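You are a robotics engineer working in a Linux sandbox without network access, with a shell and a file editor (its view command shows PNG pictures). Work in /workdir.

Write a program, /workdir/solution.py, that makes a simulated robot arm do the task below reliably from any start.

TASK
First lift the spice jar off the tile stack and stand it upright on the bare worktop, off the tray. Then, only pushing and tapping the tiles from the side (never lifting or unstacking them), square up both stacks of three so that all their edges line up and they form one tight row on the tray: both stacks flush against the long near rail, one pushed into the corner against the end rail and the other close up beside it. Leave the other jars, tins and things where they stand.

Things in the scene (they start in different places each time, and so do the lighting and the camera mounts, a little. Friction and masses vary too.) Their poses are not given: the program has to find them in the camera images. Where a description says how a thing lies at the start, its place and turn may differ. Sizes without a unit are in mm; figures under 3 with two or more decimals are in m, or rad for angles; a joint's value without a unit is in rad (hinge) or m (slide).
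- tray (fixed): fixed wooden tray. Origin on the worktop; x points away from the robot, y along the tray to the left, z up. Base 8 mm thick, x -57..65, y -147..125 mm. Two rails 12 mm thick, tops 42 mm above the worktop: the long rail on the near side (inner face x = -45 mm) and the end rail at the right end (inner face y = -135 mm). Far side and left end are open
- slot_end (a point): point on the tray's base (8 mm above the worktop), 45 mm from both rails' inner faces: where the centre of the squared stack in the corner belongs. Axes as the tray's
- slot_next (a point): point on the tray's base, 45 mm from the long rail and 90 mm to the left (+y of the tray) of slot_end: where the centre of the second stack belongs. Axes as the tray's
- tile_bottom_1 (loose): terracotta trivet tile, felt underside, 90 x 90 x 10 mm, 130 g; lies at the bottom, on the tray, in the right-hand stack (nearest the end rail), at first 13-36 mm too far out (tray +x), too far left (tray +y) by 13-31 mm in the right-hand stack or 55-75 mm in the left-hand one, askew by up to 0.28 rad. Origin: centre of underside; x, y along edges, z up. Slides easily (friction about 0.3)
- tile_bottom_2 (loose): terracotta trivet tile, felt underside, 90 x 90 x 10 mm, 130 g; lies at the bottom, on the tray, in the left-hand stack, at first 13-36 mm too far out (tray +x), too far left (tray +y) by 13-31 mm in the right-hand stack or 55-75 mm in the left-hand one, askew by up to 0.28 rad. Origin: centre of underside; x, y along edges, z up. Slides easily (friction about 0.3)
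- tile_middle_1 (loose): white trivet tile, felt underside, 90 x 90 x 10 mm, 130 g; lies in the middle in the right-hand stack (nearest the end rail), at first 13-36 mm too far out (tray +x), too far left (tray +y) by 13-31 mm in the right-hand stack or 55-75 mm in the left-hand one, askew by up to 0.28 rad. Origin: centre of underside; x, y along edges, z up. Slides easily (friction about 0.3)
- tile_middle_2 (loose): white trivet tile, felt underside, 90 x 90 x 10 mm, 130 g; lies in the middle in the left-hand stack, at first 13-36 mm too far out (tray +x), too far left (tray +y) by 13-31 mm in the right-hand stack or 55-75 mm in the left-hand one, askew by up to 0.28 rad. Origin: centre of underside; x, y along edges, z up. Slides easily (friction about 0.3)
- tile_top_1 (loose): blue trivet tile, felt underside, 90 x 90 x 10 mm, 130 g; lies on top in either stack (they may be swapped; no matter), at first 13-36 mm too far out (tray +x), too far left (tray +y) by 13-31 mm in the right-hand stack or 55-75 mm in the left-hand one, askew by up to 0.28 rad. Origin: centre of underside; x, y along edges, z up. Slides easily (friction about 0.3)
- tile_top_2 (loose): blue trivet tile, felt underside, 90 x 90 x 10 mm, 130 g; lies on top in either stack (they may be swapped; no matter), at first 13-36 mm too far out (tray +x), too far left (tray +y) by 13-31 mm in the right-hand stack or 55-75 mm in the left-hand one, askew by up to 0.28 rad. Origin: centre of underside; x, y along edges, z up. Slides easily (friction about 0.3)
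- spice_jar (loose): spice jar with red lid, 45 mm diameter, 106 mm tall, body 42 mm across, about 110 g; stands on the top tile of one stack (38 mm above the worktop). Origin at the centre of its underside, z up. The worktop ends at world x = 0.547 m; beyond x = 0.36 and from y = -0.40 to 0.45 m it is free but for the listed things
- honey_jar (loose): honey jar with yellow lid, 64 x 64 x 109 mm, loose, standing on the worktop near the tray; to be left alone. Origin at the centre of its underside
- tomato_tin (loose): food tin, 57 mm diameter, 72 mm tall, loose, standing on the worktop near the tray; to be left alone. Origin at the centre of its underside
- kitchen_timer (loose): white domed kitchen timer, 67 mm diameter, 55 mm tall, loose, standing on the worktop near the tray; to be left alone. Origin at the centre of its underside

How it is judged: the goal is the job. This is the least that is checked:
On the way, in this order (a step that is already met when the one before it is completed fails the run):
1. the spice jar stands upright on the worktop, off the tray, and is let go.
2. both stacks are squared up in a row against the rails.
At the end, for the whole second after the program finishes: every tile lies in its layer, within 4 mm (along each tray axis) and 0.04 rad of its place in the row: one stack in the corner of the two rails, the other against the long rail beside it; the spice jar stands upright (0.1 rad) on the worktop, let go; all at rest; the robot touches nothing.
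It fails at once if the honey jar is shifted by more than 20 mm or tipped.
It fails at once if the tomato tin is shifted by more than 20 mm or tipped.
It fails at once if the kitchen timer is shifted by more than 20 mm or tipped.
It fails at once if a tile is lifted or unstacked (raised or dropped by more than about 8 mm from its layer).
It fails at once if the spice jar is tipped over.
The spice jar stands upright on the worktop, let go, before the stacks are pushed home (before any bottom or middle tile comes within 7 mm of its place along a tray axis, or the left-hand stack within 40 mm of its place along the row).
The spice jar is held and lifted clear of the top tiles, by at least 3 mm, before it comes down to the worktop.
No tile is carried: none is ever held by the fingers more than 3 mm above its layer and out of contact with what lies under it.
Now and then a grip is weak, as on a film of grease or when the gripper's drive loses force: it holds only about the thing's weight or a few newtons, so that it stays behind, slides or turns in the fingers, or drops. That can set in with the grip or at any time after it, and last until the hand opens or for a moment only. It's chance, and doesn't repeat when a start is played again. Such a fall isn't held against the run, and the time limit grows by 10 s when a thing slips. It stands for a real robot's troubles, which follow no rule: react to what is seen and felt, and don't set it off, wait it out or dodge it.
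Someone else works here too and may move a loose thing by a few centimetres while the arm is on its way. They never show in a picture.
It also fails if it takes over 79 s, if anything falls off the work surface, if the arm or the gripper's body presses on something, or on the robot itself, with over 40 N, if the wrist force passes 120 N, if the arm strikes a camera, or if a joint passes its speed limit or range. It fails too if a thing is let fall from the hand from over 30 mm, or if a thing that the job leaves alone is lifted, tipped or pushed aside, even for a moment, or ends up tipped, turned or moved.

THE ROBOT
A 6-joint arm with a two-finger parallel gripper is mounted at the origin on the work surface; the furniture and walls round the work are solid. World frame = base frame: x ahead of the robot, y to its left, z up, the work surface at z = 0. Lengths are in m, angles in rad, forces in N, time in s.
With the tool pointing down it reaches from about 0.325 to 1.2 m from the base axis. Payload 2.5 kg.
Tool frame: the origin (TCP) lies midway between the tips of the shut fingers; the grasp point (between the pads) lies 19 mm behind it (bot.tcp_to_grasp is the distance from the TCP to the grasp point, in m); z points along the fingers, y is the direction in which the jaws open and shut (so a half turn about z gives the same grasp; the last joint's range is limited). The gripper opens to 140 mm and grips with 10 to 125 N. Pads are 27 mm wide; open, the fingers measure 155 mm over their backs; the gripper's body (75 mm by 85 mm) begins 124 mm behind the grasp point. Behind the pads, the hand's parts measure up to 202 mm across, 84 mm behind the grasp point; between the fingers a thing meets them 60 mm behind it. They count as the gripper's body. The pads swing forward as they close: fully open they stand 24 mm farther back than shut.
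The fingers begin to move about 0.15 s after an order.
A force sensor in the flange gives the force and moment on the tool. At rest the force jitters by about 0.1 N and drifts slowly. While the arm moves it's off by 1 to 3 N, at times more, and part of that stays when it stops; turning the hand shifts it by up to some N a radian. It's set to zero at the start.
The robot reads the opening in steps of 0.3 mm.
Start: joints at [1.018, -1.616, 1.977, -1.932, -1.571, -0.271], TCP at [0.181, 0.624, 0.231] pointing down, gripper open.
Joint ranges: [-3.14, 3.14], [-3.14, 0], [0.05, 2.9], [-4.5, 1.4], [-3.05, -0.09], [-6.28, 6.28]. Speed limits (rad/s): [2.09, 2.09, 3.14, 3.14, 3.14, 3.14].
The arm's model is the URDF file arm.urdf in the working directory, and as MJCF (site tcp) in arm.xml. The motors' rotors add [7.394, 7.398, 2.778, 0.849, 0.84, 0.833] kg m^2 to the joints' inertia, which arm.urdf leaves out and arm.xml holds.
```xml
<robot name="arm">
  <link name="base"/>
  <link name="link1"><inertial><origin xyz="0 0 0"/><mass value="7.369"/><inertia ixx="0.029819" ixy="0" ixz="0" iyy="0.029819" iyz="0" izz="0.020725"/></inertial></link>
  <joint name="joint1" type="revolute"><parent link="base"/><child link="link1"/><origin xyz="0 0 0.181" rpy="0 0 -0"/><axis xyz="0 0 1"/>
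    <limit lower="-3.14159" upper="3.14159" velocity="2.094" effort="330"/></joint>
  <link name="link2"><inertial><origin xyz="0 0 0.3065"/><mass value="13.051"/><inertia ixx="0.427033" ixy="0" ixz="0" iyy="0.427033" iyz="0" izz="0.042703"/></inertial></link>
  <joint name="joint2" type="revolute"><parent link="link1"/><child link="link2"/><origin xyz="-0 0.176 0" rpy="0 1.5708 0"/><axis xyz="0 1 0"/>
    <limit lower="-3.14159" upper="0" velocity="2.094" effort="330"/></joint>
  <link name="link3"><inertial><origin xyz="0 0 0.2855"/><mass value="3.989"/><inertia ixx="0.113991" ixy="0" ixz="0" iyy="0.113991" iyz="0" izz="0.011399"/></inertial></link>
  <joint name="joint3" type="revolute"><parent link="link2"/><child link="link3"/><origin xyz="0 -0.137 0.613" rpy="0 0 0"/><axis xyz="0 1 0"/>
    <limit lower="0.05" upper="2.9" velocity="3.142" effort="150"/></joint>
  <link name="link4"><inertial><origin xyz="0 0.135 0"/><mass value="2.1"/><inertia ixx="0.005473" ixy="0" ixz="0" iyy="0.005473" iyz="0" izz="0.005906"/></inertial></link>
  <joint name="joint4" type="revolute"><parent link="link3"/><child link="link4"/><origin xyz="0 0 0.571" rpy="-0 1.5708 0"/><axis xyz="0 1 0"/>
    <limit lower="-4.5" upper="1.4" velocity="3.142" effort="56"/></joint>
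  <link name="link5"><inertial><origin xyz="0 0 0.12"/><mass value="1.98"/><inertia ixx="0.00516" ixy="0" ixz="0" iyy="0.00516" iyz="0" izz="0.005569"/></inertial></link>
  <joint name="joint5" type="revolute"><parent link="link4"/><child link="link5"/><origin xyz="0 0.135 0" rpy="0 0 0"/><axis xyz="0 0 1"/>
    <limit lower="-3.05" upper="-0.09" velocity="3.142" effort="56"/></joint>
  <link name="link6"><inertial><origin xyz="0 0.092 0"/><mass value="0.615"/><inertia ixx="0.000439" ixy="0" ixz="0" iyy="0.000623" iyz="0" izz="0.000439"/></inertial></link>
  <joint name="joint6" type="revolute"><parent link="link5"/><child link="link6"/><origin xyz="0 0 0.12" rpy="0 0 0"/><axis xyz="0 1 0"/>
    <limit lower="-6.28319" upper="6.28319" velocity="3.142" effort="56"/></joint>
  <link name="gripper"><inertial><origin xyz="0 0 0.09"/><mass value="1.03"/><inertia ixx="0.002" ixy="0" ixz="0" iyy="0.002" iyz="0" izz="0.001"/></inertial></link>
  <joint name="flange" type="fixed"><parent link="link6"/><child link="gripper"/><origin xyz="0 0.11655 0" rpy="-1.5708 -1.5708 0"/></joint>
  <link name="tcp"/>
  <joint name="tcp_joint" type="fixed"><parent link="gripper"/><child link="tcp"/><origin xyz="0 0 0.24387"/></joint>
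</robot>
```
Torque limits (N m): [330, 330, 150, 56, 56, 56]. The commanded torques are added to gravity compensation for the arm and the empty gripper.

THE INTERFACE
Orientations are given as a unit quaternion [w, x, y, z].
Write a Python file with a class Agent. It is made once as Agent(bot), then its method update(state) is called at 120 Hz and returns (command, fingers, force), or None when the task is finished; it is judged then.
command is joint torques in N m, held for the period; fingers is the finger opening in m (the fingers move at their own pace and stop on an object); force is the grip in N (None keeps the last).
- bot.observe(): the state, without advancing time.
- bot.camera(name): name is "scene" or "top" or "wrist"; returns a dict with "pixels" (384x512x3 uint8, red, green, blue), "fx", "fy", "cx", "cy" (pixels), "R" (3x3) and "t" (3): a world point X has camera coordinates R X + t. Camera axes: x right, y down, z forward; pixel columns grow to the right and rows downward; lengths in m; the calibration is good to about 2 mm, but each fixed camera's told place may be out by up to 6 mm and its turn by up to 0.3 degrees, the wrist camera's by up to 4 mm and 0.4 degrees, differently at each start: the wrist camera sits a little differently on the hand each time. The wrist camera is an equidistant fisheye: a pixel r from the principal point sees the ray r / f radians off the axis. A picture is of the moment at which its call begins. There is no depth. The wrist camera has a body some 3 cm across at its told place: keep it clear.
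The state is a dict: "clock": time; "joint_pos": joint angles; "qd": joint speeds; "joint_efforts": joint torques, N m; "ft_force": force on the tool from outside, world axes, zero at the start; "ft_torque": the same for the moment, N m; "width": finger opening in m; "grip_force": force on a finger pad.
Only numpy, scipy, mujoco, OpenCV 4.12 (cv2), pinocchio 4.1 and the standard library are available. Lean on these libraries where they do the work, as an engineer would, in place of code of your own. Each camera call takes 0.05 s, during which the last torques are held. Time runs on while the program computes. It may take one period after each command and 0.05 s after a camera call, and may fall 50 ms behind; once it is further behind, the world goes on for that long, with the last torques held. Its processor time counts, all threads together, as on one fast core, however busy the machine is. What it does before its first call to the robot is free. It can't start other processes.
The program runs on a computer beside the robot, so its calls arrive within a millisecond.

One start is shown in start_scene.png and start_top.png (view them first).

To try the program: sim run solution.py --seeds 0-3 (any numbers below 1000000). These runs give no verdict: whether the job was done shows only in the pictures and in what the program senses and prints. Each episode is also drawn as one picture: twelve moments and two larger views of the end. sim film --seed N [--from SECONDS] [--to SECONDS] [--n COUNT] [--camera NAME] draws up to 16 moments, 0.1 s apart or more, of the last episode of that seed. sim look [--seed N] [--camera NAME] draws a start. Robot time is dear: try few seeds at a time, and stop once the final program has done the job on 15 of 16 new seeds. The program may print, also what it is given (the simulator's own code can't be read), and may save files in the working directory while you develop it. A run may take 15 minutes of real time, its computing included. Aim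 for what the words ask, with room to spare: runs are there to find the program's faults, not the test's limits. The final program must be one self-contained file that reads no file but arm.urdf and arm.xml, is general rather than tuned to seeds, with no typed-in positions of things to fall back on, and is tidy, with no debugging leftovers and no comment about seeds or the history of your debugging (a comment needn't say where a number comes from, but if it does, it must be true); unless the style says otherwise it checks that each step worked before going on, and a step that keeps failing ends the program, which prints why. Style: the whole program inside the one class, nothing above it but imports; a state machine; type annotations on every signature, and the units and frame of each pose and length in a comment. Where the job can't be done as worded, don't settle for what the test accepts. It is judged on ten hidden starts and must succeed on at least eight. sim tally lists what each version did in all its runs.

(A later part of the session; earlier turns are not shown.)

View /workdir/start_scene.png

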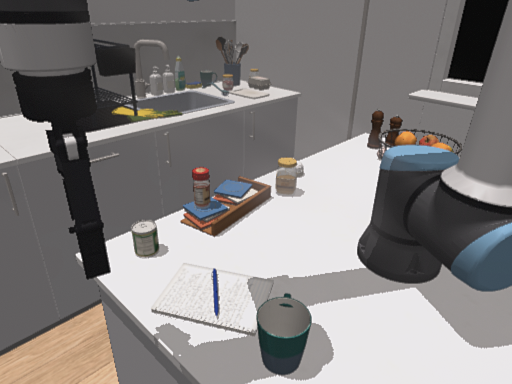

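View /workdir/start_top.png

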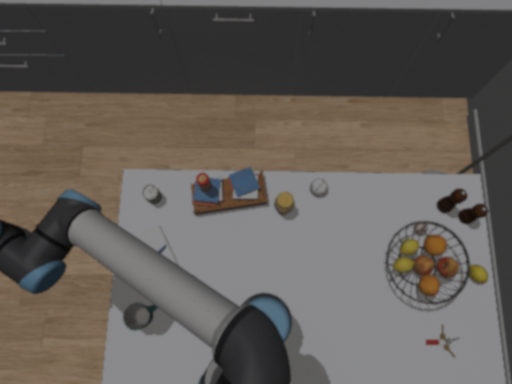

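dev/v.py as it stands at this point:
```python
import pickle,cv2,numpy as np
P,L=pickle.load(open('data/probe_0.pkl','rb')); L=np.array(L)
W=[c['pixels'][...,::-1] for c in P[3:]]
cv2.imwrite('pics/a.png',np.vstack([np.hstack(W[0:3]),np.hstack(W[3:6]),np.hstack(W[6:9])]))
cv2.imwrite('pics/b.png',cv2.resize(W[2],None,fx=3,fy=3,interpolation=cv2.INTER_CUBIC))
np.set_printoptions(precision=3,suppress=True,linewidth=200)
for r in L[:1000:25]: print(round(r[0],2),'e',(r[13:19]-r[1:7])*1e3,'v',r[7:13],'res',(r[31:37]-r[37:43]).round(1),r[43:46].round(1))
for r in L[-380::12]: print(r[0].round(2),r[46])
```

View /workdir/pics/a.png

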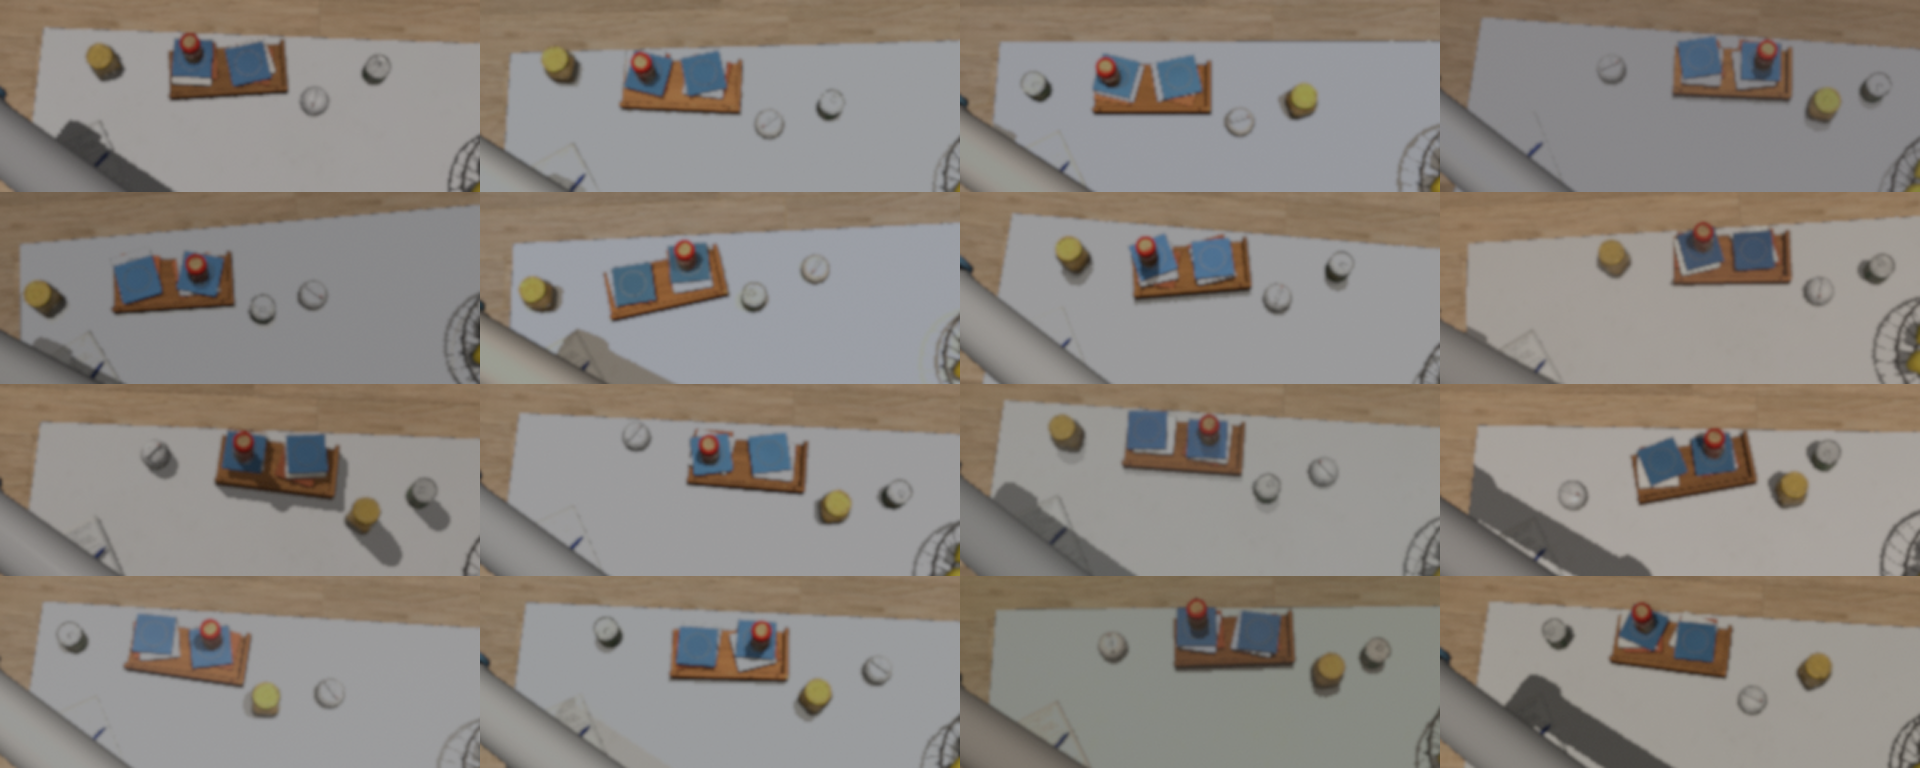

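```bash
cd /workdir; cat > dev/v.py <<'E'
import pickle,cv2,numpy as np
P,L=pickle.load(open('data/probe_0.pkl','rb'))
im=P[7]['pixels']; c=im[100:250,130:380]
h=cv2.cvtColor(cv2.GaussianBlur(c.astype('f')/255,(0,0),.7),cv2.COLOR_RGB2HSV)
H=np.clip(((h[...,0]+20)%360)*3.5,0,255).astype('u1'); S=(h[...,1]*255).astype('u1')
g=cv2.GaussianBlur(np.log(c.mean(2).astype('f')+8),(0,0),1.0); G=np.hypot(cv2.Sobel(g,-1,1,0),cv2.Sobel(g,-1,0,1))/8
z=lambda a:cv2.resize(a,None,fx=3.5,fy=3.5,interpolation=cv2.INTER_NEAREST)
cm=lambda a:cv2.applyColorMap(a,cv2.COLORMAP_JET)
cv2.imwrite('pics/a.png',np.vstack([np.hstack([z(c[...,::-1]),z(cm(H))]),np.hstack([z(cm(S)),z(cm(np.clip(G*255/.04,0,255).astype('u1')))])]))
for n,(x,y) in dict(lid=(175,122),lidside=(160,95),wood=(70,106),woodsh=(130,112),terra=(132,35),blue=(60,50),top=(20,130),white=(160,27),label=(177,110)).items(): print(n,c[y,x],h[y,x].round(2))
print(im[330:360,30:60].mean((0,1)),im[300:330,220:280].std((0,1)),im[370:,220:280].mean((0,1)))
E
python dev/v.py
```

View /workdir/pics/a.png

```text
lid [58 25 21] [9.49 0.57 0.23]
lidside [58 18 18] [2.3  0.68 0.22]
wood [51 36 25] [24.31  0.49  0.24]
woodsh [52 37 27] [24.57  0.48  0.2 ]
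terra [115  71  52] [18.15  0.54  0.45]
blue [ 74 103 128] [207.8    0.42   0.5 ]
top [160 160 157] [4.685e+01 2.000e-02 6.300e-01]
white [164 163 155] [6.064e+01 5.000e-02 6.400e-01]
label [51 42 33] [32.03  0.35  0.21]
[17.54222222 17.37555556 17.86666667] [0.88985208 0.89459954 0.96540083] [14.16309524 13.79285714 14.43809524]
```

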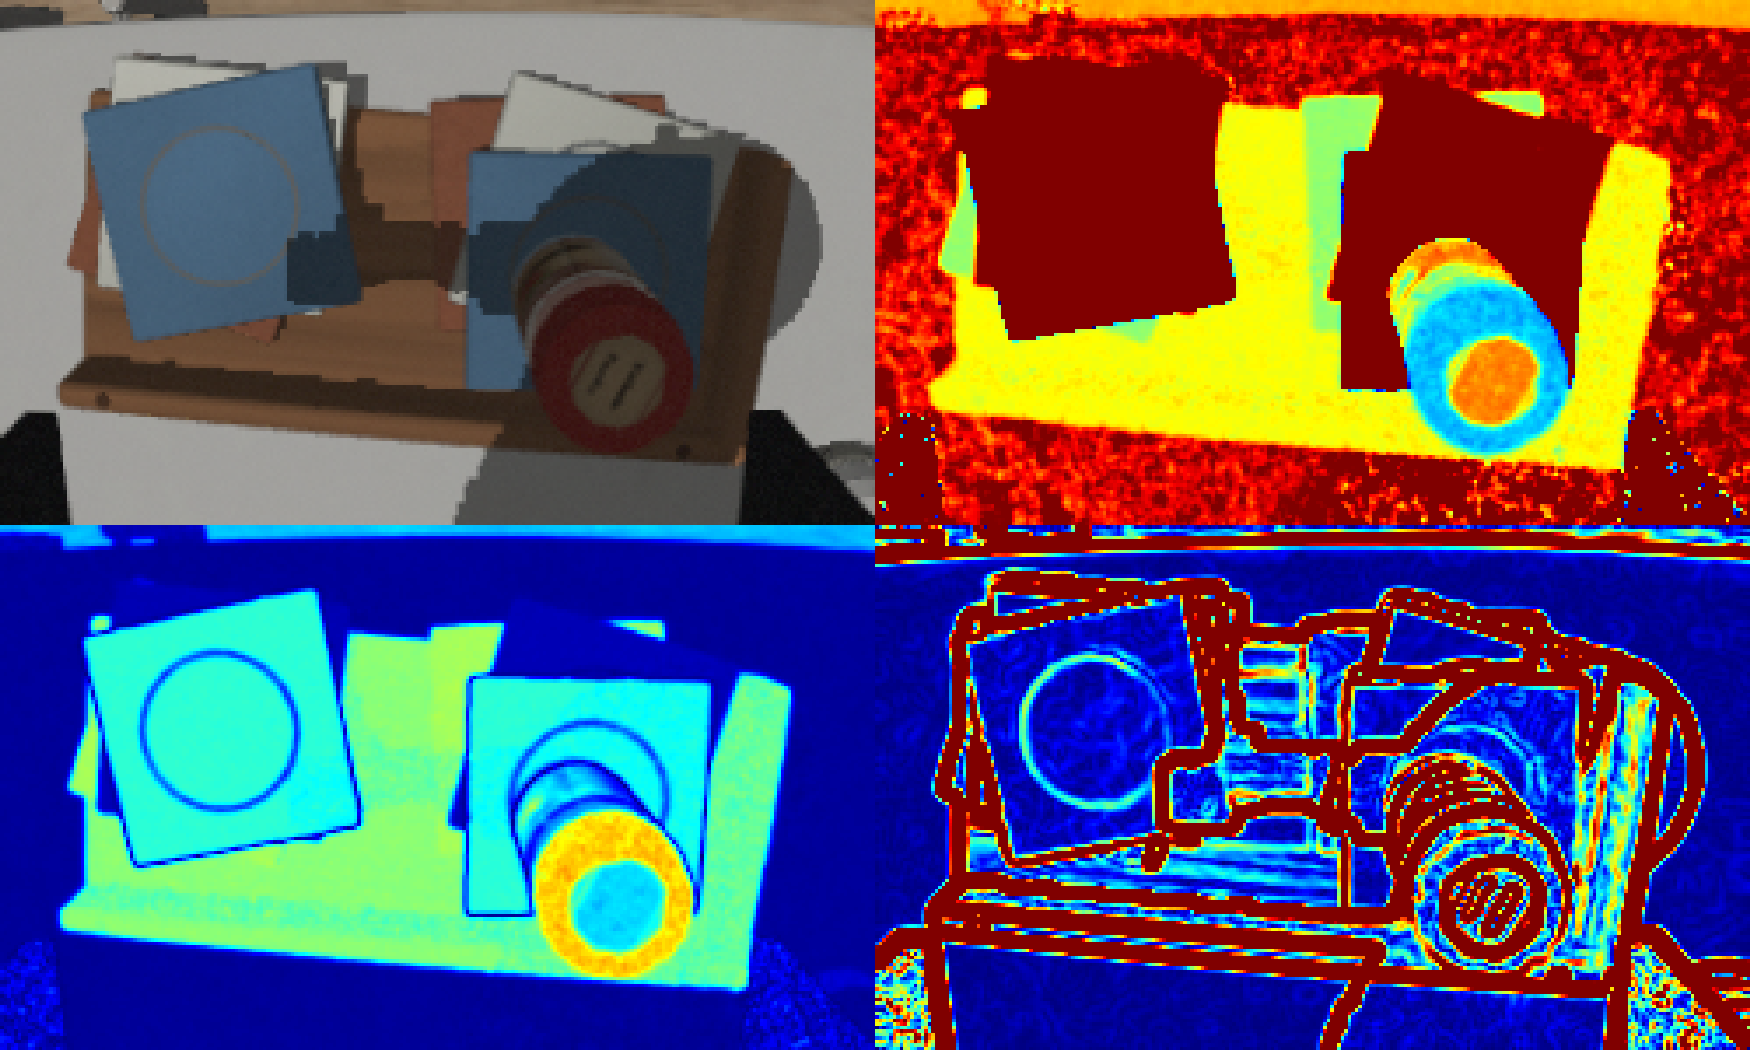

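```bash
cd /workdir; cat > solution.py <<'E'
from collections import Counter
from collections.abc import Callable, Generator
from types import SimpleNamespace
from typing import Any

import cv2
import mujoco
import numpy as np
from scipy.optimize import least_squares
from scipy.spatial.transform import Rotation


class Agent:
    """Moves the spice jar to the worktop, then pushes both tile stacks home.

    State machine:
        survey -> find_jar -> grasp -> carry -> set_down -> find_jar
               -> square -> inspect -> finish
    find_jar leads back to grasp until the jar stands on the worktop, and inspect
    back to square until the row is true. Each state is a generator that yields
    once per control period and returns the next state's name.

    Units are m, rad, N and s throughout. Frames: world (the robot's base), tray
    and tool. A hand pose is (x, y, z, yaw) of the TCP in the world frame, fingers
    down, yaw being the heading of tool x. A flat pose is (x, y, yaw). A box is
    (x_min, x_max, y_min, y_max).
    """

    # Tray and tiles: m, tray frame.
    BASE_BOX = (-0.057, 0.065, -0.147, 0.125)
    LONG_RAIL_BOX = (-0.057, -0.045, -0.147, 0.125)
    END_RAIL_BOX = (-0.057, 0.065, -0.147, -0.135)
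    BASE_TOP = 0.008
    RAIL_TOP = 0.042
    STACK_TOP = 0.038
    TILE_THICKNESS = 0.010
    TILE_HALF = 0.045
    SLOTS = np.array([[0.0, -0.090], [0.0, 0.0]])  # corner stack, then its neighbour
    STACKS_MIDPOINT = np.array([0.0245, -0.0015])  # middle of the stated start ranges
    TILES_BOX = (-0.057, 0.092, -0.147, 0.130)  # the tray with overhanging tiles
    LANE_BOX = (-0.065, 0.065, 0.045, 0.185)  # swept by the hand pushing along the row

    # Spice jar: m.
    JAR_HEIGHT = 0.106
    LID_RADIUS = 0.0225
    LID_HEIGHT = 0.017
    GRASP_DEPTH = 0.055  # TCP below the top of the lid
    CARRY_CLEARANCE = 0.011  # jar's underside above the rails
    SLIP_LIMIT = 0.003  # movement of the lid in the hand that counts as a slip

    # Worktop: m, world frame.
    FREE_BOX = (0.36, 0.547, -0.40, 0.45)
    MAP_BOX = (0.28, 0.60, -0.48, 0.53)
    MAP_CELL = 0.004

    # Hand: m, N.
    OPEN = 0.140
    RELEASE_WIDTH = 0.075
    PUSH_WIDTH = 0.048
    PAD_HALF = 0.0135  # along tool x
    GRIP_FORCE = 40.0
    PUSH_FORCE = 12.0
    TOUCH_FORCE = 6.0
    PUSH_Z = 0.0105  # world z of the TCP: the finger sides meet all three layers
    TRAVEL_Z = 0.125  # world z of the TCP: above all that stands on the worktop
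    SURVEY_Z = 0.200  # world z of the TCP: above the jar on its stack

    # Control.
    PERIOD = 1 / 120  # s
    STIFFNESS = 900.0  # 1/s^2
    DAMPING = 55.0  # 1/s
    MAX_TRIES = {"survey": 3, "find_jar": 12, "grasp": 5, "square": 3}

    def __init__(self, bot: Any) -> None:
        cv2.setNumThreads(1)
        self.bot = bot
        self.model = mujoco.MjModel.from_xml_path("arm.xml")
        self.model.opt.gravity[:] = 0  # the robot compensates gravity itself
        self.data = mujoco.MjData(self.model)
        self.state = bot.observe()

        self.q_ref = np.array(self.state["joint_pos"])
        self.qd_ref = np.zeros(6)
        self.pose = self._hand_pose()  # commanded hand pose
        self.velocity = np.zeros(4)  # its rate of change
        self.width = self.OPEN  # commanded finger opening, m
        self.force = np.zeros(3)  # smoothed wrist force, N, world axes
        self.mean_feedback = np.zeros(6)  # N m
        self.coasting = False

        self.mount_error = np.zeros(6)  # wrist camera's shift (m) and turn (rad), own frame
        self.tray = np.zeros(3)  # flat pose, world frame
        self.room = np.zeros(0)  # per map cell: distance to anything but bare worktop, m
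        self.jar = np.zeros(3)  # centre of the jar's underside, m, world frame
        self.held_lid = np.zeros(3)  # top of the lid when gripped, m, tool frame
        self.spot = np.zeros(2)  # where the jar is to go, m, world frame
        self.floor = 0.0  # world z of the surface under the held jar, m

        self.tries: Counter[str] = Counter()
        self.machine = self._run()

    def update(self, state: dict) -> tuple[np.ndarray, float, float] | None:
        self.state = state
        self.force += 0.4 * (np.asarray(state["ft_force"]) - self.force)
        try:
            next(self.machine)
        except StopIteration:
            return None
        return self._torques(), self.width, self.GRIP_FORCE

    # ------------------------------------------------------------------ states

    def _run(self) -> Generator[None, None, None]:
        states = {
            "survey": self._survey, "find_jar": self._find_jar, "grasp": self._grasp,
            "carry": self._carry, "set_down": self._set_down, "square": self._square,
            "inspect": self._inspect,
        }
        name = "survey"
        while name in states:
            self.tries[name] += 1
            if self.tries[name] > self.MAX_TRIES.get(name, np.inf):
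                name = self._report("give_up", f"step '{name}' keeps failing")
            else:
                name = yield from states[name]()
        yield from self._wait(0.3)
        print("Done." if name == "finish" else "Stopped: the job is not done.")

    def _report(self, following: str, message: str) -> str:
        """Prints why the machine goes to the following state, and names that state."""
        print(f"{self.state['clock']:5.1f} s: {message} -> {following}")
        return following

    def _survey(self) -> Generator[None, None, str]:
        """Finds the tray and the bare worktop, and calibrates the wrist camera."""
        top = yield from self._look("top")
        blue = self._on_plane(top, np.argwhere(top.blue)[:, ::-1], self.STACK_TOP)
        blue = blue[self._box_distance(blue, self.FREE_BOX) < 0.03]
        if len(blue) < 100:
            return self._report("survey", "no tiles in the top picture")
        middle = blue.mean(axis=0)  # m, world frame

        views = []
        for back, right, yaw in ((0.02, 0.11, np.pi / 2), (0.09, 0.0, 0.0)):
            yield from self._move([middle[0] - back, middle[1] - right, self.SURVEY_Z, yaw])
            views.append((yield from self._look()))
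        tiles = self._fit_top_tiles(views[-1])
        if tiles is None or not self._fit_tray(views, tiles):
            return self._report("survey", "the tray and its stacks were not recognised")
        self.room = np.maximum(*map(self._room_map, views))

        lid = self._fit_lid(views[-1])
        if lid is None:
            return self._report("survey", "the spice jar was not seen")
        self.jar = lid - [0, 0, self.JAR_HEIGHT]
        return self._report("find_jar", "tray and jar found")

    def _find_jar(self) -> Generator[None, None, str]:
        """Looks at the jar from above and decides whether it has to be moved."""
        self.width = self.OPEN
        height = max(self.jar[2], self.STACK_TOP) + self.JAR_HEIGHT + 0.015  # world z, m
        yield from self._move([*self.jar[:2], height, self.tray[2]])
        yield from self._await_fingers()
        view = yield from self._look()
        self.room = np.maximum(self.room, self._room_map(view))
        jar = self._standing_jar(view)
        if jar is None:
            yield from self._rise(self.SURVEY_Z)
            jar = self._standing_jar((yield from self._look()))
        if jar is None:
            return self._report("give_up", "no upright spice jar in sight")
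        self.jar = jar
        if jar[2] == 0 and self._tray_room(jar[:2]) > self.LID_RADIUS + 0.008:
            return self._report("square", "the jar stands upright on the worktop")
        return "grasp"

    def _grasp(self) -> Generator[None, None, str]:
        """Lowers the open hand round the jar, centres on it afresh and grips the lid."""
        spot = self._choose_spot()
        if spot is None:
            return self._report("give_up", "no bare place for the jar")
        self.spot = spot
        height = self.jar[2] + self.JAR_HEIGHT - self.GRASP_DEPTH  # world z, m
        yield from self._move([*self.jar[:2], *self.pose[2:]])
        if not (yield from self._lower(height)):
            return self._report("find_jar", "the hand met something on its way down")
        jar = self._standing_jar((yield from self._look()))
        if jar is None or np.linalg.norm(jar - self.jar) > 0.015:
            yield from self._rise(height + self.GRASP_DEPTH + 0.015)
            return self._report("find_jar", "the jar is not where it was")
        self.jar = jar
        yield from self._move([*jar[:2], *self.pose[2:]])

        self.width = 0.0
        yield from self._await_fingers()
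        self.floor = jar[2]
        lid = yield from self._lid_in_hand()
        if lid is None:
            return self._report("set_down", "the fingers did not close on the jar")
        self.held_lid = lid
        return "carry"

    def _carry(self) -> Generator[None, None, str]:
        """Lifts the jar just over the rails and takes it to its spot, watching the lid."""
        start = self.pose[:2].copy()  # m, world frame
        yield from self._rise(self.pose[2] + self.RAIL_TOP + self.CARRY_CLEARANCE - self.floor)
        if (yield from self._slip()) > self.SLIP_LIMIT:
            return self._report("set_down", "the jar slipped as it was lifted")

        if (yield from self._move([*self.spot, *self.pose[2:]], pace=0.6, watch_jar=True)):
            self.floor = 0.0
            return "set_down"
        if np.linalg.norm(self.pose[:2] - start) < 0.035:
            yield from self._move([*start, *self.pose[2:]], pace=0.6)
            return self._report("set_down", "the jar slipped over its stack")
        sag = min((yield from self._slip()), 0.02)
        if self._tray_room(self.pose[:2]) < self.LID_RADIUS + 0.012:
            yield from self._rise(self.pose[2] + sag)
        yield from self._move([*self.spot, *self.pose[2:]], pace=0.6)
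        self.floor = 0.0
        return self._report("set_down", "the jar slipped on the way")

    def _set_down(self) -> Generator[None, None, str]:
        """Lowers the jar until it is felt to stand, lets go and lifts the hand away."""
        lid = yield from self._lid_in_hand()
        if lid is not None:
            gap = self.pose[2] - lid[2] - self.JAR_HEIGHT - self.floor  # under the jar, m
            yield from self._press(np.array([0.0, 0.0, -1.0]), max(gap, 0.0), 4.0)
        self.width = self.RELEASE_WIDTH
        yield from self._await_fingers()
        self.jar = np.array([*self.pose[:2], self.floor])
        yield from self._rise(self.floor + self.JAR_HEIGHT + 0.02)
        return "find_jar"

    def _square(self) -> Generator[None, None, str]:
        """Pushes each stack to the long rail, both into the corner, each to the rail again."""
        self.width = self.PUSH_WIDTH
        yield from self._view_row()
        tiles = self._fit_top_tiles((yield from self._look()))
        if tiles is None:
            return self._report("square", "the top tiles were not recognised")
        centres = self._to_tray(tiles[:, :2])  # m, tray frame
        # A tile's corner, a lower tile's offset and some air all stand out from the top tile.
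        fringe = self.TILE_HALF + 0.045  # m
        pushes = []
        if self.tries["square"] == 1 or centres[:, 0].max() > 0.005:
            pushes += [(0, centre[1], centre[0] + fringe) for centre in centres]
        pushes.append((1, 0.002, centres[1, 1] + fringe - 0.010))
        pushes += [(0, slot[1], self.TILE_HALF + 0.020) for slot in self.SLOTS[::-1]]
        for axis, across, start in pushes:
            if not (yield from self._push(axis, across, start)):
                return self._report("square", "a push did not end where the stack belongs")
        return "inspect"

    def _inspect(self) -> Generator[None, None, str]:
        """Checks the top tiles' places, that no lower tile stands out, and the jar."""
        yield from self._view_row()
        view = yield from self._look()
        tiles = self._fit_top_tiles(view)
        if tiles is None:
            return self._report("square", "the top tiles were not recognised")
        offset = np.abs(self._to_tray(tiles[:, :2]) - self.SLOTS).max()  # m
        skew = np.abs(tiles[:, 2] - self.tray[2]).max()  # rad
        summary = f"top tiles within {offset * 1000:.1f} mm and {skew:.3f} rad"
        if offset > 0.003 or skew > 0.025:
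            return self._report("square", summary)
        if not self._base_is_bare(view):
            return self._report("square", "a lower tile stands out")
        return self._report("finish", summary)

    # ----------------------------------------------------------------- actions

    def _view_row(self) -> Generator[None, None, None]:
        """Puts the wrist camera over the row's open corner, where it sees both free sides."""
        place = self._to_world(np.array([-0.030, 0.055]))  # TCP, m, world frame
        yield from self._move([*place, self.TRAVEL_Z + 0.01, self.tray[2]])

    def _push(self, axis: int, across: float, start: float) -> Generator[None, None, bool]:
        """Pushes with the sides of both fingers along tray -x (axis 0) or -y (axis 1).

        across is the pusher's centre on the other axis and start where its face comes
        down (m, tray frame). True if it ended hard against a stack that is home.
        """
        yaw = self.tray[2] + axis * np.pi / 2
        outward = np.array([np.cos(yaw), np.sin(yaw), 0.0])  # world frame
        for face in (start, start + 0.02):
            place = np.roll([face + self.PAD_HALF, across], axis)  # TCP, m, tray frame
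            yield from self._move([*self._to_world(place), self.pose[2], yaw])
            if (yield from self._lower(self.PUSH_Z)):
                break
        else:
            return False
        firm = yield from self._press(-outward, face - self.TILE_HALF, self.PUSH_FORCE)
        yield from self._wait(0.15)
        miss = self._to_tray(self._hand_pose()[:2])[axis] - self.PAD_HALF - self.TILE_HALF
        yield from self._move(self.pose + np.append(0.012 * outward, 0.0))
        yield from self._rise(self.TRAVEL_Z)
        self.last_miss = miss
        return firm and abs(miss) < 0.004

    def _slip(self) -> Generator[None, None, float]:
        """How far the lid has moved in the hand since it was gripped, m."""
        lid = yield from self._lid_in_hand()
        return np.inf if lid is None else float(np.linalg.norm(lid - self.held_lid))

    def _lid_in_hand(self) -> Generator[None, None, np.ndarray | None]:
        """The top of the gripped lid (m, tool frame), or None if no jar is held."""
        if abs(self.state["width"] - 2 * self.LID_RADIUS) > 0.010:
            return None
        view = yield from self._look()
        lid = self._fit_lid(view)
        if lid is None:
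            return None
        return view.tool_axes.T @ (lid - view.tcp)

    # ------------------------------------------------------------------ motion

    def _wait(self, duration: float) -> Generator[None, None, None]:
        end = self.state["clock"] + duration
        while self.state["clock"] < end:
            yield

    def _await_fingers(self) -> Generator[None, None, None]:
        """Waits until the fingers have reached their opening or stopped on something."""
        begun = self.state["clock"]
        while abs(self.state["width"] - self.width) > 0.002:
            before = self.state["width"]
            yield from self._wait(0.1)
            waited = self.state["clock"] - begun
            if waited > 2.0 or (waited > 0.4 and abs(self.state["width"] - before) < 0.0005):
                break

    def _move(self, goal: Any, pace: float = 1.0, watch_jar: bool = False,
              blocked: Callable[[], bool] | None = None) -> Generator[None, None, bool]:
        """Straight minimum-jerk move to a hand pose. False if it was cut short."""
        start = self.pose.copy()
        step = np.asarray(goal) - start
        length = np.linalg.norm(step[:3])
        duration = max(0.1, np.sqrt(3.0 * length), length / 0.28,
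                       np.sqrt(1.1 * abs(step[3])), abs(step[3]) / 1.2) / pace
        begun = looked = self.state["clock"]
        phase = 0.0
        while phase < 1:
            if watch_jar and self.state["clock"] > looked + 0.06:
                if (yield from self._slip()) > self.SLIP_LIMIT:
                    yield from self._halt(0.15)
                    return False
                looked = self.state["clock"]
            if blocked is not None and blocked():
                self.velocity = np.zeros(4)
                return False
            phase = min(1.0, (self.state["clock"] - begun) / duration)
            self.pose = start + step * phase**3 * (10 - 15 * phase + 6 * phase**2)
            self.velocity = step * 30 * (phase * (1 - phase))**2 / duration
            yield
        return True

    def _halt(self, duration: float) -> Generator[None, None, None]:
        """Brakes evenly from where the hand is."""
        self.pose = self._hand_pose()
        for velocity in np.linspace(self.velocity, np.zeros(4), round(duration / self.PERIOD)):
            self.velocity = velocity
            self.pose = self.pose + velocity * self.PERIOD
            yield

    def _rise(self, height: float) -> Generator[None, None, None]:
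        """Moves the TCP straight up or down to a world z (m)."""
        yield from self._move([*self.pose[:2], height, self.pose[3]])

    def _lower(self, height: float) -> Generator[None, None, bool]:
        """Lowers the TCP to a world z (m); on meeting anything, goes back up and says False."""
        top, tare = self.pose[2], self.force[2]
        if (yield from self._move([*self.pose[:2], height, self.pose[3]], pace=0.6,
                                  blocked=lambda: self.force[2] - tare > self.TOUCH_FORCE)):
            return True
        yield from self._rise(top)
        return False

    def _press(self, direction: np.ndarray, distance: float,
               force: float) -> Generator[None, None, bool]:
        """Advances along a world direction until resisted with the given force (N).

        Creeps the last bit before the expected distance (m) and gives up a little past it.
        """
        yield from self._wait(0.1)
        start, tare = self.pose.copy(), self.force.copy()
        heading = np.append(direction, 0.0)
        travel = speed = 0.0
        firm = False
        while not firm and travel < distance + 0.010:
            wanted = np.clip(5.0 * (distance - 0.002 - travel), 0.012, 0.06)  # m/s
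            speed = min(wanted, speed + 0.4 * self.PERIOD)
            travel += speed * self.PERIOD
            self.pose, self.velocity = start + travel * heading, speed * heading
            yield
            firm = (tare - self.force) @ direction > force
        self.velocity = np.zeros(4)
        return firm

    # ----------------------------------------------------------------- control

    def _kinematics(self, q: np.ndarray) -> tuple[np.ndarray, np.ndarray, np.ndarray]:
        """The TCP's position (m), axes and Jacobian in the world frame."""
        self.data.qpos[:] = q
        mujoco.mj_kinematics(self.model, self.data)
        mujoco.mj_comPos(self.model, self.data)
        site = self.data.site("tcp")
        jacobian = np.zeros((6, 6))
        mujoco.mj_jacSite(self.model, self.data, jacobian[:3], jacobian[3:], site.id)
        return site.xpos.copy(), site.xmat.reshape(3, 3).copy(), jacobian

    def _hand_pose(self) -> np.ndarray:
        """The measured hand pose."""
        position, axes, _ = self._kinematics(self.state["joint_pos"])
        return np.append(position, np.arctan2(axes[1, 0], axes[0, 0]))

    def _torques(self) -> np.ndarray:
        """Computed-torque tracking of the commanded hand pose, N m."""
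        cos, sin = np.cos(self.pose[3]), np.sin(self.pose[3])
        wanted = np.array([[cos, sin, 0], [sin, -cos, 0], [0, 0, -1]])
        for _ in range(2):
            position, axes, jacobian = self._kinematics(self.q_ref)
            turn = cv2.Rodrigues(wanted @ axes.T)[0].ravel()
            self.q_ref += np.linalg.solve(jacobian, np.append(self.pose[:3] - position, turn))
        qd_ref = np.linalg.solve(jacobian, [*self.velocity[:3], 0, 0, self.velocity[3]])
        qdd_ref = np.clip((qd_ref - self.qd_ref) / self.PERIOD, -8, 8)
        self.qd_ref = qd_ref

        self.data.qpos[:] = self.state["joint_pos"]
        self.data.qvel[:] = self.state["qd"]
        mujoco.mj_forward(self.model, self.data)
        inertia = np.zeros((6, 6))
        mujoco.mj_fullM(self.model, self.data, inertia)
        feedback = inertia @ (self.STIFFNESS * (self.q_ref - self.data.qpos)
                              + self.DAMPING * (qd_ref - self.data.qvel))
        self.mean_feedback += 0.05 * (feedback - self.mean_feedback)
        if self.coasting:  # these torques will be held for a while, so leave the jitter out
            return self.mean_feedback + self.data.qfrc_bias
        return inertia @ qdd_ref + feedback + self.data.qfrc_bias

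    # ---------------------------------------------------------------- geometry

    @staticmethod
    def _into_frame(points: np.ndarray, frame: np.ndarray) -> np.ndarray:
        """World xy points (m) in the frame that has the given flat pose."""
        cos, sin = np.cos(frame[2]), np.sin(frame[2])
        return (points - frame[:2]) @ np.array([[cos, -sin], [sin, cos]])

    def _to_tray(self, points: np.ndarray) -> np.ndarray:
        return self._into_frame(points, self.tray)

    def _to_world(self, points: np.ndarray) -> np.ndarray:
        """Tray xy points (m) in the world frame."""
        return self._into_frame(points, np.array([0, 0, -self.tray[2]])) + self.tray[:2]

    @staticmethod
    def _box_distance(points: np.ndarray, box: tuple) -> np.ndarray:
        """Distance (m) of xy points from a box in the same frame; negative inside it."""
        x = np.maximum(box[0] - points[..., 0], points[..., 0] - box[1])
        y = np.maximum(box[2] - points[..., 1], points[..., 1] - box[3])
        return np.where((x > 0) & (y > 0), np.hypot(x, y), np.maximum(x, y))

    def _tray_room(self, points: np.ndarray) -> np.ndarray:
        """Distance (m) of world xy points from the tray and from the pushing hand's way."""
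        local = self._to_tray(points)
        return np.minimum(self._box_distance(local, self.TILES_BOX),
                          self._box_distance(local, self.LANE_BOX))

    def _map_cells(self) -> np.ndarray:
        """World xy (m) of every cell of the worktop map."""
        x = np.arange(*self.MAP_BOX[:2], self.MAP_CELL)
        y = np.arange(*self.MAP_BOX[2:], self.MAP_CELL)
        return np.stack(np.meshgrid(x, y, indexing="ij"), axis=-1)

    def _choose_spot(self) -> np.ndarray | None:
        """A near and roomy place for the jar with a clear straight way to it (m, world xy)."""
        cells = self._map_cells()
        room = np.minimum(self.room, self._tray_room(cells) + 0.020)
        usable = (self._box_distance(cells, self.FREE_BOX) < -self.LID_RADIUS) & (room > 0.045)
        usable &= self._tray_room(cells) > self.LID_RADIUS + 0.015
        spots, room = cells[usable], room[usable]
        if not len(spots):
            return None
        ways = np.linspace(self.jar[:2], spots, 30)
        index = np.rint((ways - cells[0, 0]) / self.MAP_CELL).astype(int)
        way_room = self.room[index[..., 0], index[..., 1]]
        # Close to the tray the map shows the tray itself, which the jar passes over.
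        way_room[way_room > self._box_distance(self._to_tray(ways), self.TILES_BOX) - 0.025] = 1
        room = np.minimum(room, way_room.min(axis=0) + 0.010)
        score = np.minimum(room, 0.070) - 0.08 * np.linalg.norm(spots - self.jar[:2], axis=1)
        best = np.argmax(score)
        return spots[best] if room[best] > 0.045 else None

    # ------------------------------------------------------------------ vision

    def _look(self, camera: str = "wrist") -> Generator[None, None, SimpleNamespace]:
        """Takes a picture and sorts its pixels by colour."""
        if not self.velocity.any():
            yield from self._wait(0.1)
        self.coasting = True
        yield
        self.coasting = False
        self.state = self.bot.observe()
        view = SimpleNamespace(**self.bot.camera(camera), fisheye=camera == "wrist")
        view.tcp, view.tool_axes, _ = self._kinematics(self.state["joint_pos"])
        self._classify(view)
        self.state = self.bot.observe()
        return view

    @staticmethod
    def _classify(view: SimpleNamespace) -> None:
        """Adds colour masks to a view, after taking out the tint of the light."""
        image = cv2.medianBlur(view.pixels, 3).astype(np.float32)
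        sample = image[::8, ::8].reshape(-1, 3)
        pale = sample[(np.ptp(sample, axis=1) < 0.2 * sample.max(axis=1)) & (sample[:, 1] > 60)]
        white = np.median(pale, axis=0) if len(pale) else np.ones(3)
        balanced = cv2.transform(image, np.diag(white.mean() / white))
        hue, saturation, value = cv2.split(cv2.cvtColor(balanced, cv2.COLOR_RGB2HSV))
        view.hue = np.where(hue > 300, hue - 360, hue)  # degrees
        view.dark = (value < 32) & (saturation * value < 9)
        view.grey = (saturation < 0.15) & ~view.dark
        view.blue = (abs(view.hue - 210) < 25) & (saturation > 0.22) & ~view.dark
        view.wood = (abs(view.hue - 25) < 12) & (saturation > 0.25) & ~view.dark
        view.red = (abs(view.hue) < 10) & (saturation > 0.45) & ~view.dark

    def _camera_pose(self, view: SimpleNamespace) -> tuple[np.ndarray, np.ndarray]:
        """The camera's position (m) and axes in the world frame, its mount corrected."""
        error = self.mount_error if view.fisheye else np.zeros(6)
        return view.R.T @ (error[:3] - view.t), view.R.T @ cv2.Rodrigues(error[3:])[0]

    def _on_plane(self, view: SimpleNamespace, pixels: np.ndarray, height: Any) -> np.ndarray:
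        """World xy (m) where the rays of pixels (column, row) meet one or several world z."""
        flat = (pixels - [view.cx, view.cy]) / [view.fx, view.fy]
        rays = np.column_stack([flat, np.ones(len(flat))])
        if view.fisheye:
            angle = np.linalg.norm(flat, axis=1)
            rays = np.column_stack([flat * np.sinc(angle / np.pi)[:, None], np.cos(angle)])
        origin, axes = self._camera_pose(view)
        rays = rays @ axes.T
        slopes = rays[:, :2] / np.minimum(rays[:, 2:], -1e-3)
        return origin[:2] + np.multiply.outer(np.asarray(height) - origin[2], slopes)

    def _sample(self, view: SimpleNamespace, image: np.ndarray, points: np.ndarray,
                height: float, outside: float) -> np.ndarray:
        """A wrist image's values at a grid of world xy points (m) at a world z (m)."""
        origin, axes = self._camera_pose(view)
        local = (np.dstack([points, np.full(points.shape[:2], height)]) - origin) @ axes
        radius = np.maximum(np.hypot(local[..., 0], local[..., 1]), 1e-9)
        scale = np.arctan2(radius, local[..., 2]) / radius
        pixels = local[..., :2] * scale[..., None] * [view.fx, view.fy] + [view.cx, view.cy]
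        return cv2.remap(image.astype(np.float32), pixels.astype(np.float32), None,
                         cv2.INTER_NEAREST, borderValue=outside)

    @staticmethod
    def _grow(mask: np.ndarray, pixels: int) -> np.ndarray:
        return cv2.dilate(mask.astype(np.uint8), np.ones((2 * pixels + 1,) * 2, np.uint8)) > 0

    @staticmethod
    def _outline(mask: np.ndarray, valid: np.ndarray, count: int) -> np.ndarray:
        """About count points (column, row) on a mask's border, only where it is valid."""
        across = np.argwhere((mask[:, 1:] != mask[:, :-1]) & valid[:, 1:]) + [0, 0.5]
        down = np.argwhere((mask[1:] != mask[:-1]) & valid[1:]) + [0.5, 0]
        points = np.vstack([across, down])[:, ::-1]
        return points[::max(1, len(points) // count)]

    @staticmethod
    def _blobs(mask: np.ndarray, least_area: int) -> list[np.ndarray]:
        """A mask's separate regions with their holes filled, the largest first."""
        contours = cv2.findContours(mask.astype(np.uint8), cv2.RETR_EXTERNAL,
                                    cv2.CHAIN_APPROX_SIMPLE)[0]
        return [cv2.drawContours(np.zeros(mask.shape, np.uint8), [contour], 0, 1, cv2.FILLED) > 0
                for contour in sorted(contours, key=cv2.contourArea, reverse=True)
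                if cv2.contourArea(contour) >= least_area]

    @staticmethod
    def _fit(misfit: Callable[[np.ndarray], np.ndarray], guess: np.ndarray, scales: tuple,
             prior: Any = None) -> tuple[np.ndarray, float]:
        """Fits a shape to edge points, ignoring ever nearer outliers (scales, m).

        prior weighs each parameter towards zero. Also gives the share of points that fit.
        """
        def residuals(parameters: np.ndarray, scale: float) -> np.ndarray:
            error = misfit(parameters)
            error = error / np.hypot(1, error / scale)
            return error if prior is None else np.append(error, prior * parameters)

        for scale in scales:
            guess = least_squares(residuals, guess, args=(scale,), ftol=1e-3, xtol=1e-4,
                                  gtol=None, x_scale="jac", max_nfev=12).x
        return guess, float(np.mean(np.abs(misfit(guess)) < 0.0015))

    def _fit_top_tiles(self, view: SimpleNamespace) -> np.ndarray | None:
        """Flat poses (world frame) of the right and the left blue tile."""
        body = np.zeros_like(view.blue)
        for blob in self._blobs(view.blue, 300):
            body |= blob
        inside = self._on_plane(view, np.argwhere(body)[::7, ::-1], self.STACK_TOP)
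        inside = inside[self._box_distance(inside, self.FREE_BOX) < 0.05]
        if len(inside) < 200:
            return None
        edge = self._on_plane(view, self._outline(body, ~self._grow(view.dark, 2), 400),
                              [self.STACK_TOP, self.STACK_TOP - self.TILE_THICKNESS])
        square = (-self.TILE_HALF, self.TILE_HALF) * 2

        def misfit(poses: np.ndarray) -> np.ndarray:
            return np.min([self._box_distance(self._into_frame(edge, pose), square)
                           for pose in poses.reshape(2, 3)], axis=(0, 1))

        left = inside[:, 1] > np.mean(np.percentile(inside[:, 1], [2, 98]))
        guess = [[*inside[side].mean(axis=0), self.tray[2]] for side in (~left, left)]
        poses, share = self._fit(misfit, np.ravel(guess), (0.010, 0.003, 0.001))
        poses = poses.reshape(2, 3)
        poses[:, 2] = (poses[:, 2] + np.pi / 4) % (np.pi / 2) - np.pi / 4
        return poses if share > 0.4 else None

    def _fit_tray(self, views: list[SimpleNamespace], tiles: np.ndarray) -> bool:
        """Fits the tray's pose and the wrist camera's mount to the tray's outline."""
        row = tiles[1, :2] - tiles[0, :2]
        self.tray = np.array([*tiles[:, :2].mean(axis=0), np.arctan2(-row[0], row[1])])
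        self.tray[:2] = self._to_world(-self.STACKS_MIDPOINT)
        outlines = []
        for view in views:
            valid = self._grow(view.grey, 2) & ~self._grow(view.dark | view.blue | view.red, 3)
            pixels = self._outline(view.wood, valid, 2000)
            points = self._on_plane(view, pixels, 0.0)
            near = self._box_distance(self._to_tray(points), self.BASE_BOX) < 0.04
            pixels = pixels[near & (points[:, 0] < self.FREE_BOX[1] - 0.008)]
            if len(pixels) < 100:
                return False
            outlines.append(pixels[::max(1, len(pixels) // 200)])

        def misfit(parameters: np.ndarray) -> np.ndarray:
            if len(parameters) > 3:
                self.mount_error = parameters[3:].copy()
            heights = [0.0, self.BASE_TOP, self.RAIL_TOP / 2, self.RAIL_TOP - 0.001]
            points = self._into_frame(np.hstack([self._on_plane(view, pixels, heights) for
                                                 view, pixels in zip(views, outlines)]), parameters)
            return np.vstack([self._box_distance(points[:2], self.BASE_BOX),
                              self._box_distance(points, self.LONG_RAIL_BOX),
                              self._box_distance(points, self.END_RAIL_BOX)]).min(axis=0)

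        self.mount_error = np.zeros(6)
        rough, _ = self._fit(misfit, self.tray, (0.020, 0.006))
        prior = np.array([0, 0, 0, 0.7, 0.7, 0.7, 0.5, 0.5, 0.5])
        fine, share = self._fit(misfit, np.append(rough, np.zeros(6)), (0.004, 0.001), prior)
        self.tray, self.mount_error = fine[:3], fine[3:]
        self.last_share = share
        return share > 0.5

    def _fit_lid(self, view: SimpleNamespace) -> np.ndarray | None:
        """The centre of the red lid's top (m, world frame), ranged by its apparent size."""
        valid = ~self._grow(view.dark, 2)
        origin, _ = self._camera_pose(view)
        for blob in self._blobs(view.red, 400)[:4]:
            pixels = self._outline(blob, valid, 100)
            if len(pixels) < 30:
                continue
            depths = origin[2] - np.array([1.0, 0.0])  # 1 m and 0 m below the camera
            slopes = np.subtract(*self._on_plane(view, pixels, depths))
            middle, spread = cv2.minEnclosingCircle(slopes.astype(np.float32))
            depth = 1.1 * self.LID_RADIUS / spread
            guess = origin + depth * np.array([*middle, -1.0])
            if self._box_distance(guess, self.FREE_BOX) > 0.05:
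                continue

            def misfit(lid: np.ndarray) -> np.ndarray:
                top = origin[:2] + slopes * (origin[2] - lid[2]) - lid[:2]
                drop = np.clip(-np.sum(top * slopes, axis=1) / np.sum(slopes**2, axis=1),
                               0, self.LID_HEIGHT)
                return np.linalg.norm(top + slopes * drop[:, None], axis=1) - self.LID_RADIUS

            lid, share = self._fit(misfit, guess, (0.003, 0.001))
            if share > 0.6:
                return lid
        return None

    def _standing_jar(self, view: SimpleNamespace) -> np.ndarray | None:
        """The underside (m, world frame) of the jar if it stands upright on a known level."""
        lid = self._fit_lid(view)
        if lid is None:
            return None
        on_tray = self._box_distance(self._to_tray(lid[:2]), self.TILES_BOX) < 0
        levels = self.STACK_TOP - self.TILE_THICKNESS * np.arange(4) if on_tray else np.zeros(1)
        level = levels[np.argmin(abs(levels + self.JAR_HEIGHT - lid[2]))]
        if abs(level + self.JAR_HEIGHT - lid[2]) > 0.012:
            return None
        origin, _ = self._camera_pose(view)
        lid = origin + (lid - origin) * (level + self.JAR_HEIGHT - origin[2]) / (lid[2] - origin[2])
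        return np.append(lid[:2], level)

    def _room_map(self, view: SimpleNamespace) -> np.ndarray:
        """Each map cell's distance (m) from any colour, edge or shadow in this view."""
        grey = cv2.cvtColor(view.pixels, cv2.COLOR_RGB2GRAY).astype(np.float32)
        shade = cv2.GaussianBlur(np.log(grey + 8), (0, 0), 1.0)
        slope = cv2.magnitude(cv2.Sobel(shade, -1, 1, 0), cv2.Sobel(shade, -1, 0, 1)) / 8
        busy = self._grow((slope > 0.018) | ~view.grey, 1)
        bare = self._sample(view, busy, self._map_cells(), 0.0, outside=1) == 0
        return self.MAP_CELL * cv2.distanceTransform(bare.astype(np.uint8), cv2.DIST_L2, 5)

    def _base_is_bare(self, view: SimpleNamespace) -> bool:
        """Whether the tray's wood shows all along the open sides of the finished row."""
        along = np.linspace(-0.036, 0.036, 30)  # m
        out = np.full_like(along, self.TILE_HALF + 0.0035)  # m
        far, left = np.column_stack([out, along]), np.column_stack([along, out])
        lines = self._to_world(np.array([far + self.SLOTS[0], far + self.SLOTS[1],
                                         left + self.SLOTS[1], left + [0, 0.045]]))
        hue = self._sample(view, np.where(view.wood, view.hue, -90), lines, self.BASE_TOP, -90)
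        # The last line lies on open wood; terracotta is redder than that.
        self.last_bare = np.mean(hue[:3] > np.median(hue[3]) - 4, axis=1)
        return bool(np.mean(hue[:3] > np.median(hue[3]) - 4, axis=1).min() > 0.7)
E
cat > dev/off.py <<'E'
import sys,pickle,time,numpy as np,cv2
sys.path.insert(0,'.')
from types import SimpleNamespace as NS
from solution import Agent
np.set_printoptions(precision=4,suppress=True,linewidth=200)
class B:
    def observe(s): return dict(joint_pos=np.array([1.018,-1.616,1.977,-1.932,-1.571,-0.271]))
def mk(): return Agent(B())
if __name__=='__main__':
    a=mk(); P,L=pickle.load(open('data/probe_0.pkl','rb'))
    V=[NS(**c,fisheye=c['name']=='wrist') for c in P]
    t=time.process_time()
    for v in V: a._classify(v)
    print('cls',(time.process_time()-t)/len(V))
    t=time.process_time(); tl=a._fit_top_tiles(V[7]); print(tl,time.process_time()-t)
    for pair in ([4,7],[3,7],[3,4,5,7],[4,5]):
        t=time.process_time(); print(a._fit_tray([V[i] for i in pair],tl),a.last_share,a.tray,a.mount_error,time.process_time()-t)
    a._fit_tray([V[4],V[7]],tl)
    for h in (.013,.017,.021):
      a.LID_HEIGHT=h
      for i in (3,4,5,6,7,8,10):
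        t=time.process_time(); print(h,i,a._fit_lid(V[i]),round(time.process_time()-t,4))
    for i in (3,4,5,6,7): print(a._fit_top_tiles(V[i]).ravel())
    a.room=np.maximum(a._room_map(V[4]),a._room_map(V[7])); a.jar=a._standing_jar(V[7]); t=time.process_time();print(a.jar,a._choose_spot(),time.process_time()-t)
    cv2.imwrite('pics/a.png',cv2.resize(cv2.applyColorMap(np.clip(np.vstack([m[::-1,::-1] for m in(a._room_map(V[4]),a._room_map(V[7]),a.room)])*3000,0,255).astype('u1'),cv2.COLORMAP_JET),None,fx=4,fy=4))
E
OMP_NUM_THREADS=1 python dev/off.py
```

View /workdir/pics/a.png

```text
cls 0.00557814533333333
[[ 0.4453 -0.0624 -0.0123]
 [ 0.4719  0.0737  0.1772]] 0.032604712000000036
True 0.6408839779005525 [ 0.4437  0.0119 -0.0917] [ 0.0013 -0.0028 -0.0036  0.0023  0.0018  0.0005] 0.082491863
True 0.6555555555555556 [ 0.4433  0.0122 -0.0916] [ 0.0011 -0.0026 -0.0032  0.002   0.0016  0.0006] 0.10726931300000009
True 0.647926267281106 [ 0.4433  0.0118 -0.0926] [ 0.0009 -0.0023 -0.0037  0.0027  0.0017  0.0008] 0.15461912499999986
True 0.636697247706422 [ 0.4433  0.0115 -0.0926] [ 0.0011 -0.0024 -0.0037  0.0023  0.0013  0.0002] 0.07764660900000009
0.013 3 [ 0.4412 -0.0532  0.1506] 0.0079
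0.013 4 [ 0.4454 -0.0491  0.1534] 0.0078
0.013 5 [ 0.4472 -0.0547  0.151 ] 0.0076
0.013 6 [ 0.4539 -0.0467  0.1647] 0.0078
0.013 7 [ 0.4452 -0.0581  0.1455] 0.0073
0.013 8 None 0.007
0.013 10 [ 0.445  -0.0583  0.145 ] 0.0068
0.017 3 [ 0.4434 -0.0579  0.1426] 0.0065
0.017 4 [ 0.4448 -0.0578  0.1433] 0.0068
0.017 5 [ 0.4444 -0.0591  0.1439] 0.0078
0.017 6 [ 0.4468 -0.0556  0.1504] 0.0081
0.017 7 [ 0.4435 -0.059   0.1417] 0.0071
0.017 8 None 0.0058
0.017 10 [ 0.4434 -0.0592  0.1414] 0.006
0.021 3 [ 0.4455 -0.0623  0.1353] 0.0076
0.021 4 [ 0.4441 -0.0667  0.1325] 0.0073
0.021 5 [ 0.4415 -0.0637  0.1364] 0.0077
0.021 6 [ 0.44   -0.064   0.1368] 0.0074
0.021 7 [ 0.4418 -0.0599  0.1378] 0.0057
0.021 8 None 0.0075
0.021 10 [ 0.4418 -0.06    0.1377] 0.0061
[ 0.4497 -0.0656 -0.0032  0.4761  0.0727  0.1763]
[ 0.4504 -0.0668 -0.014   0.4768  0.0721  0.1783]
[ 0.4497 -0.0669 -0.0098  0.4764  0.071   0.1761]
[ 0.4483 -0.0671 -0.0017  0.4757  0.071   0.1762]
[ 0.4496 -0.0647 -0.0135  0.4761  0.0723  0.1774]
[ 0.4406 -0.0605  0.028 ] [0.404 0.252] 0.005662448999999903
```

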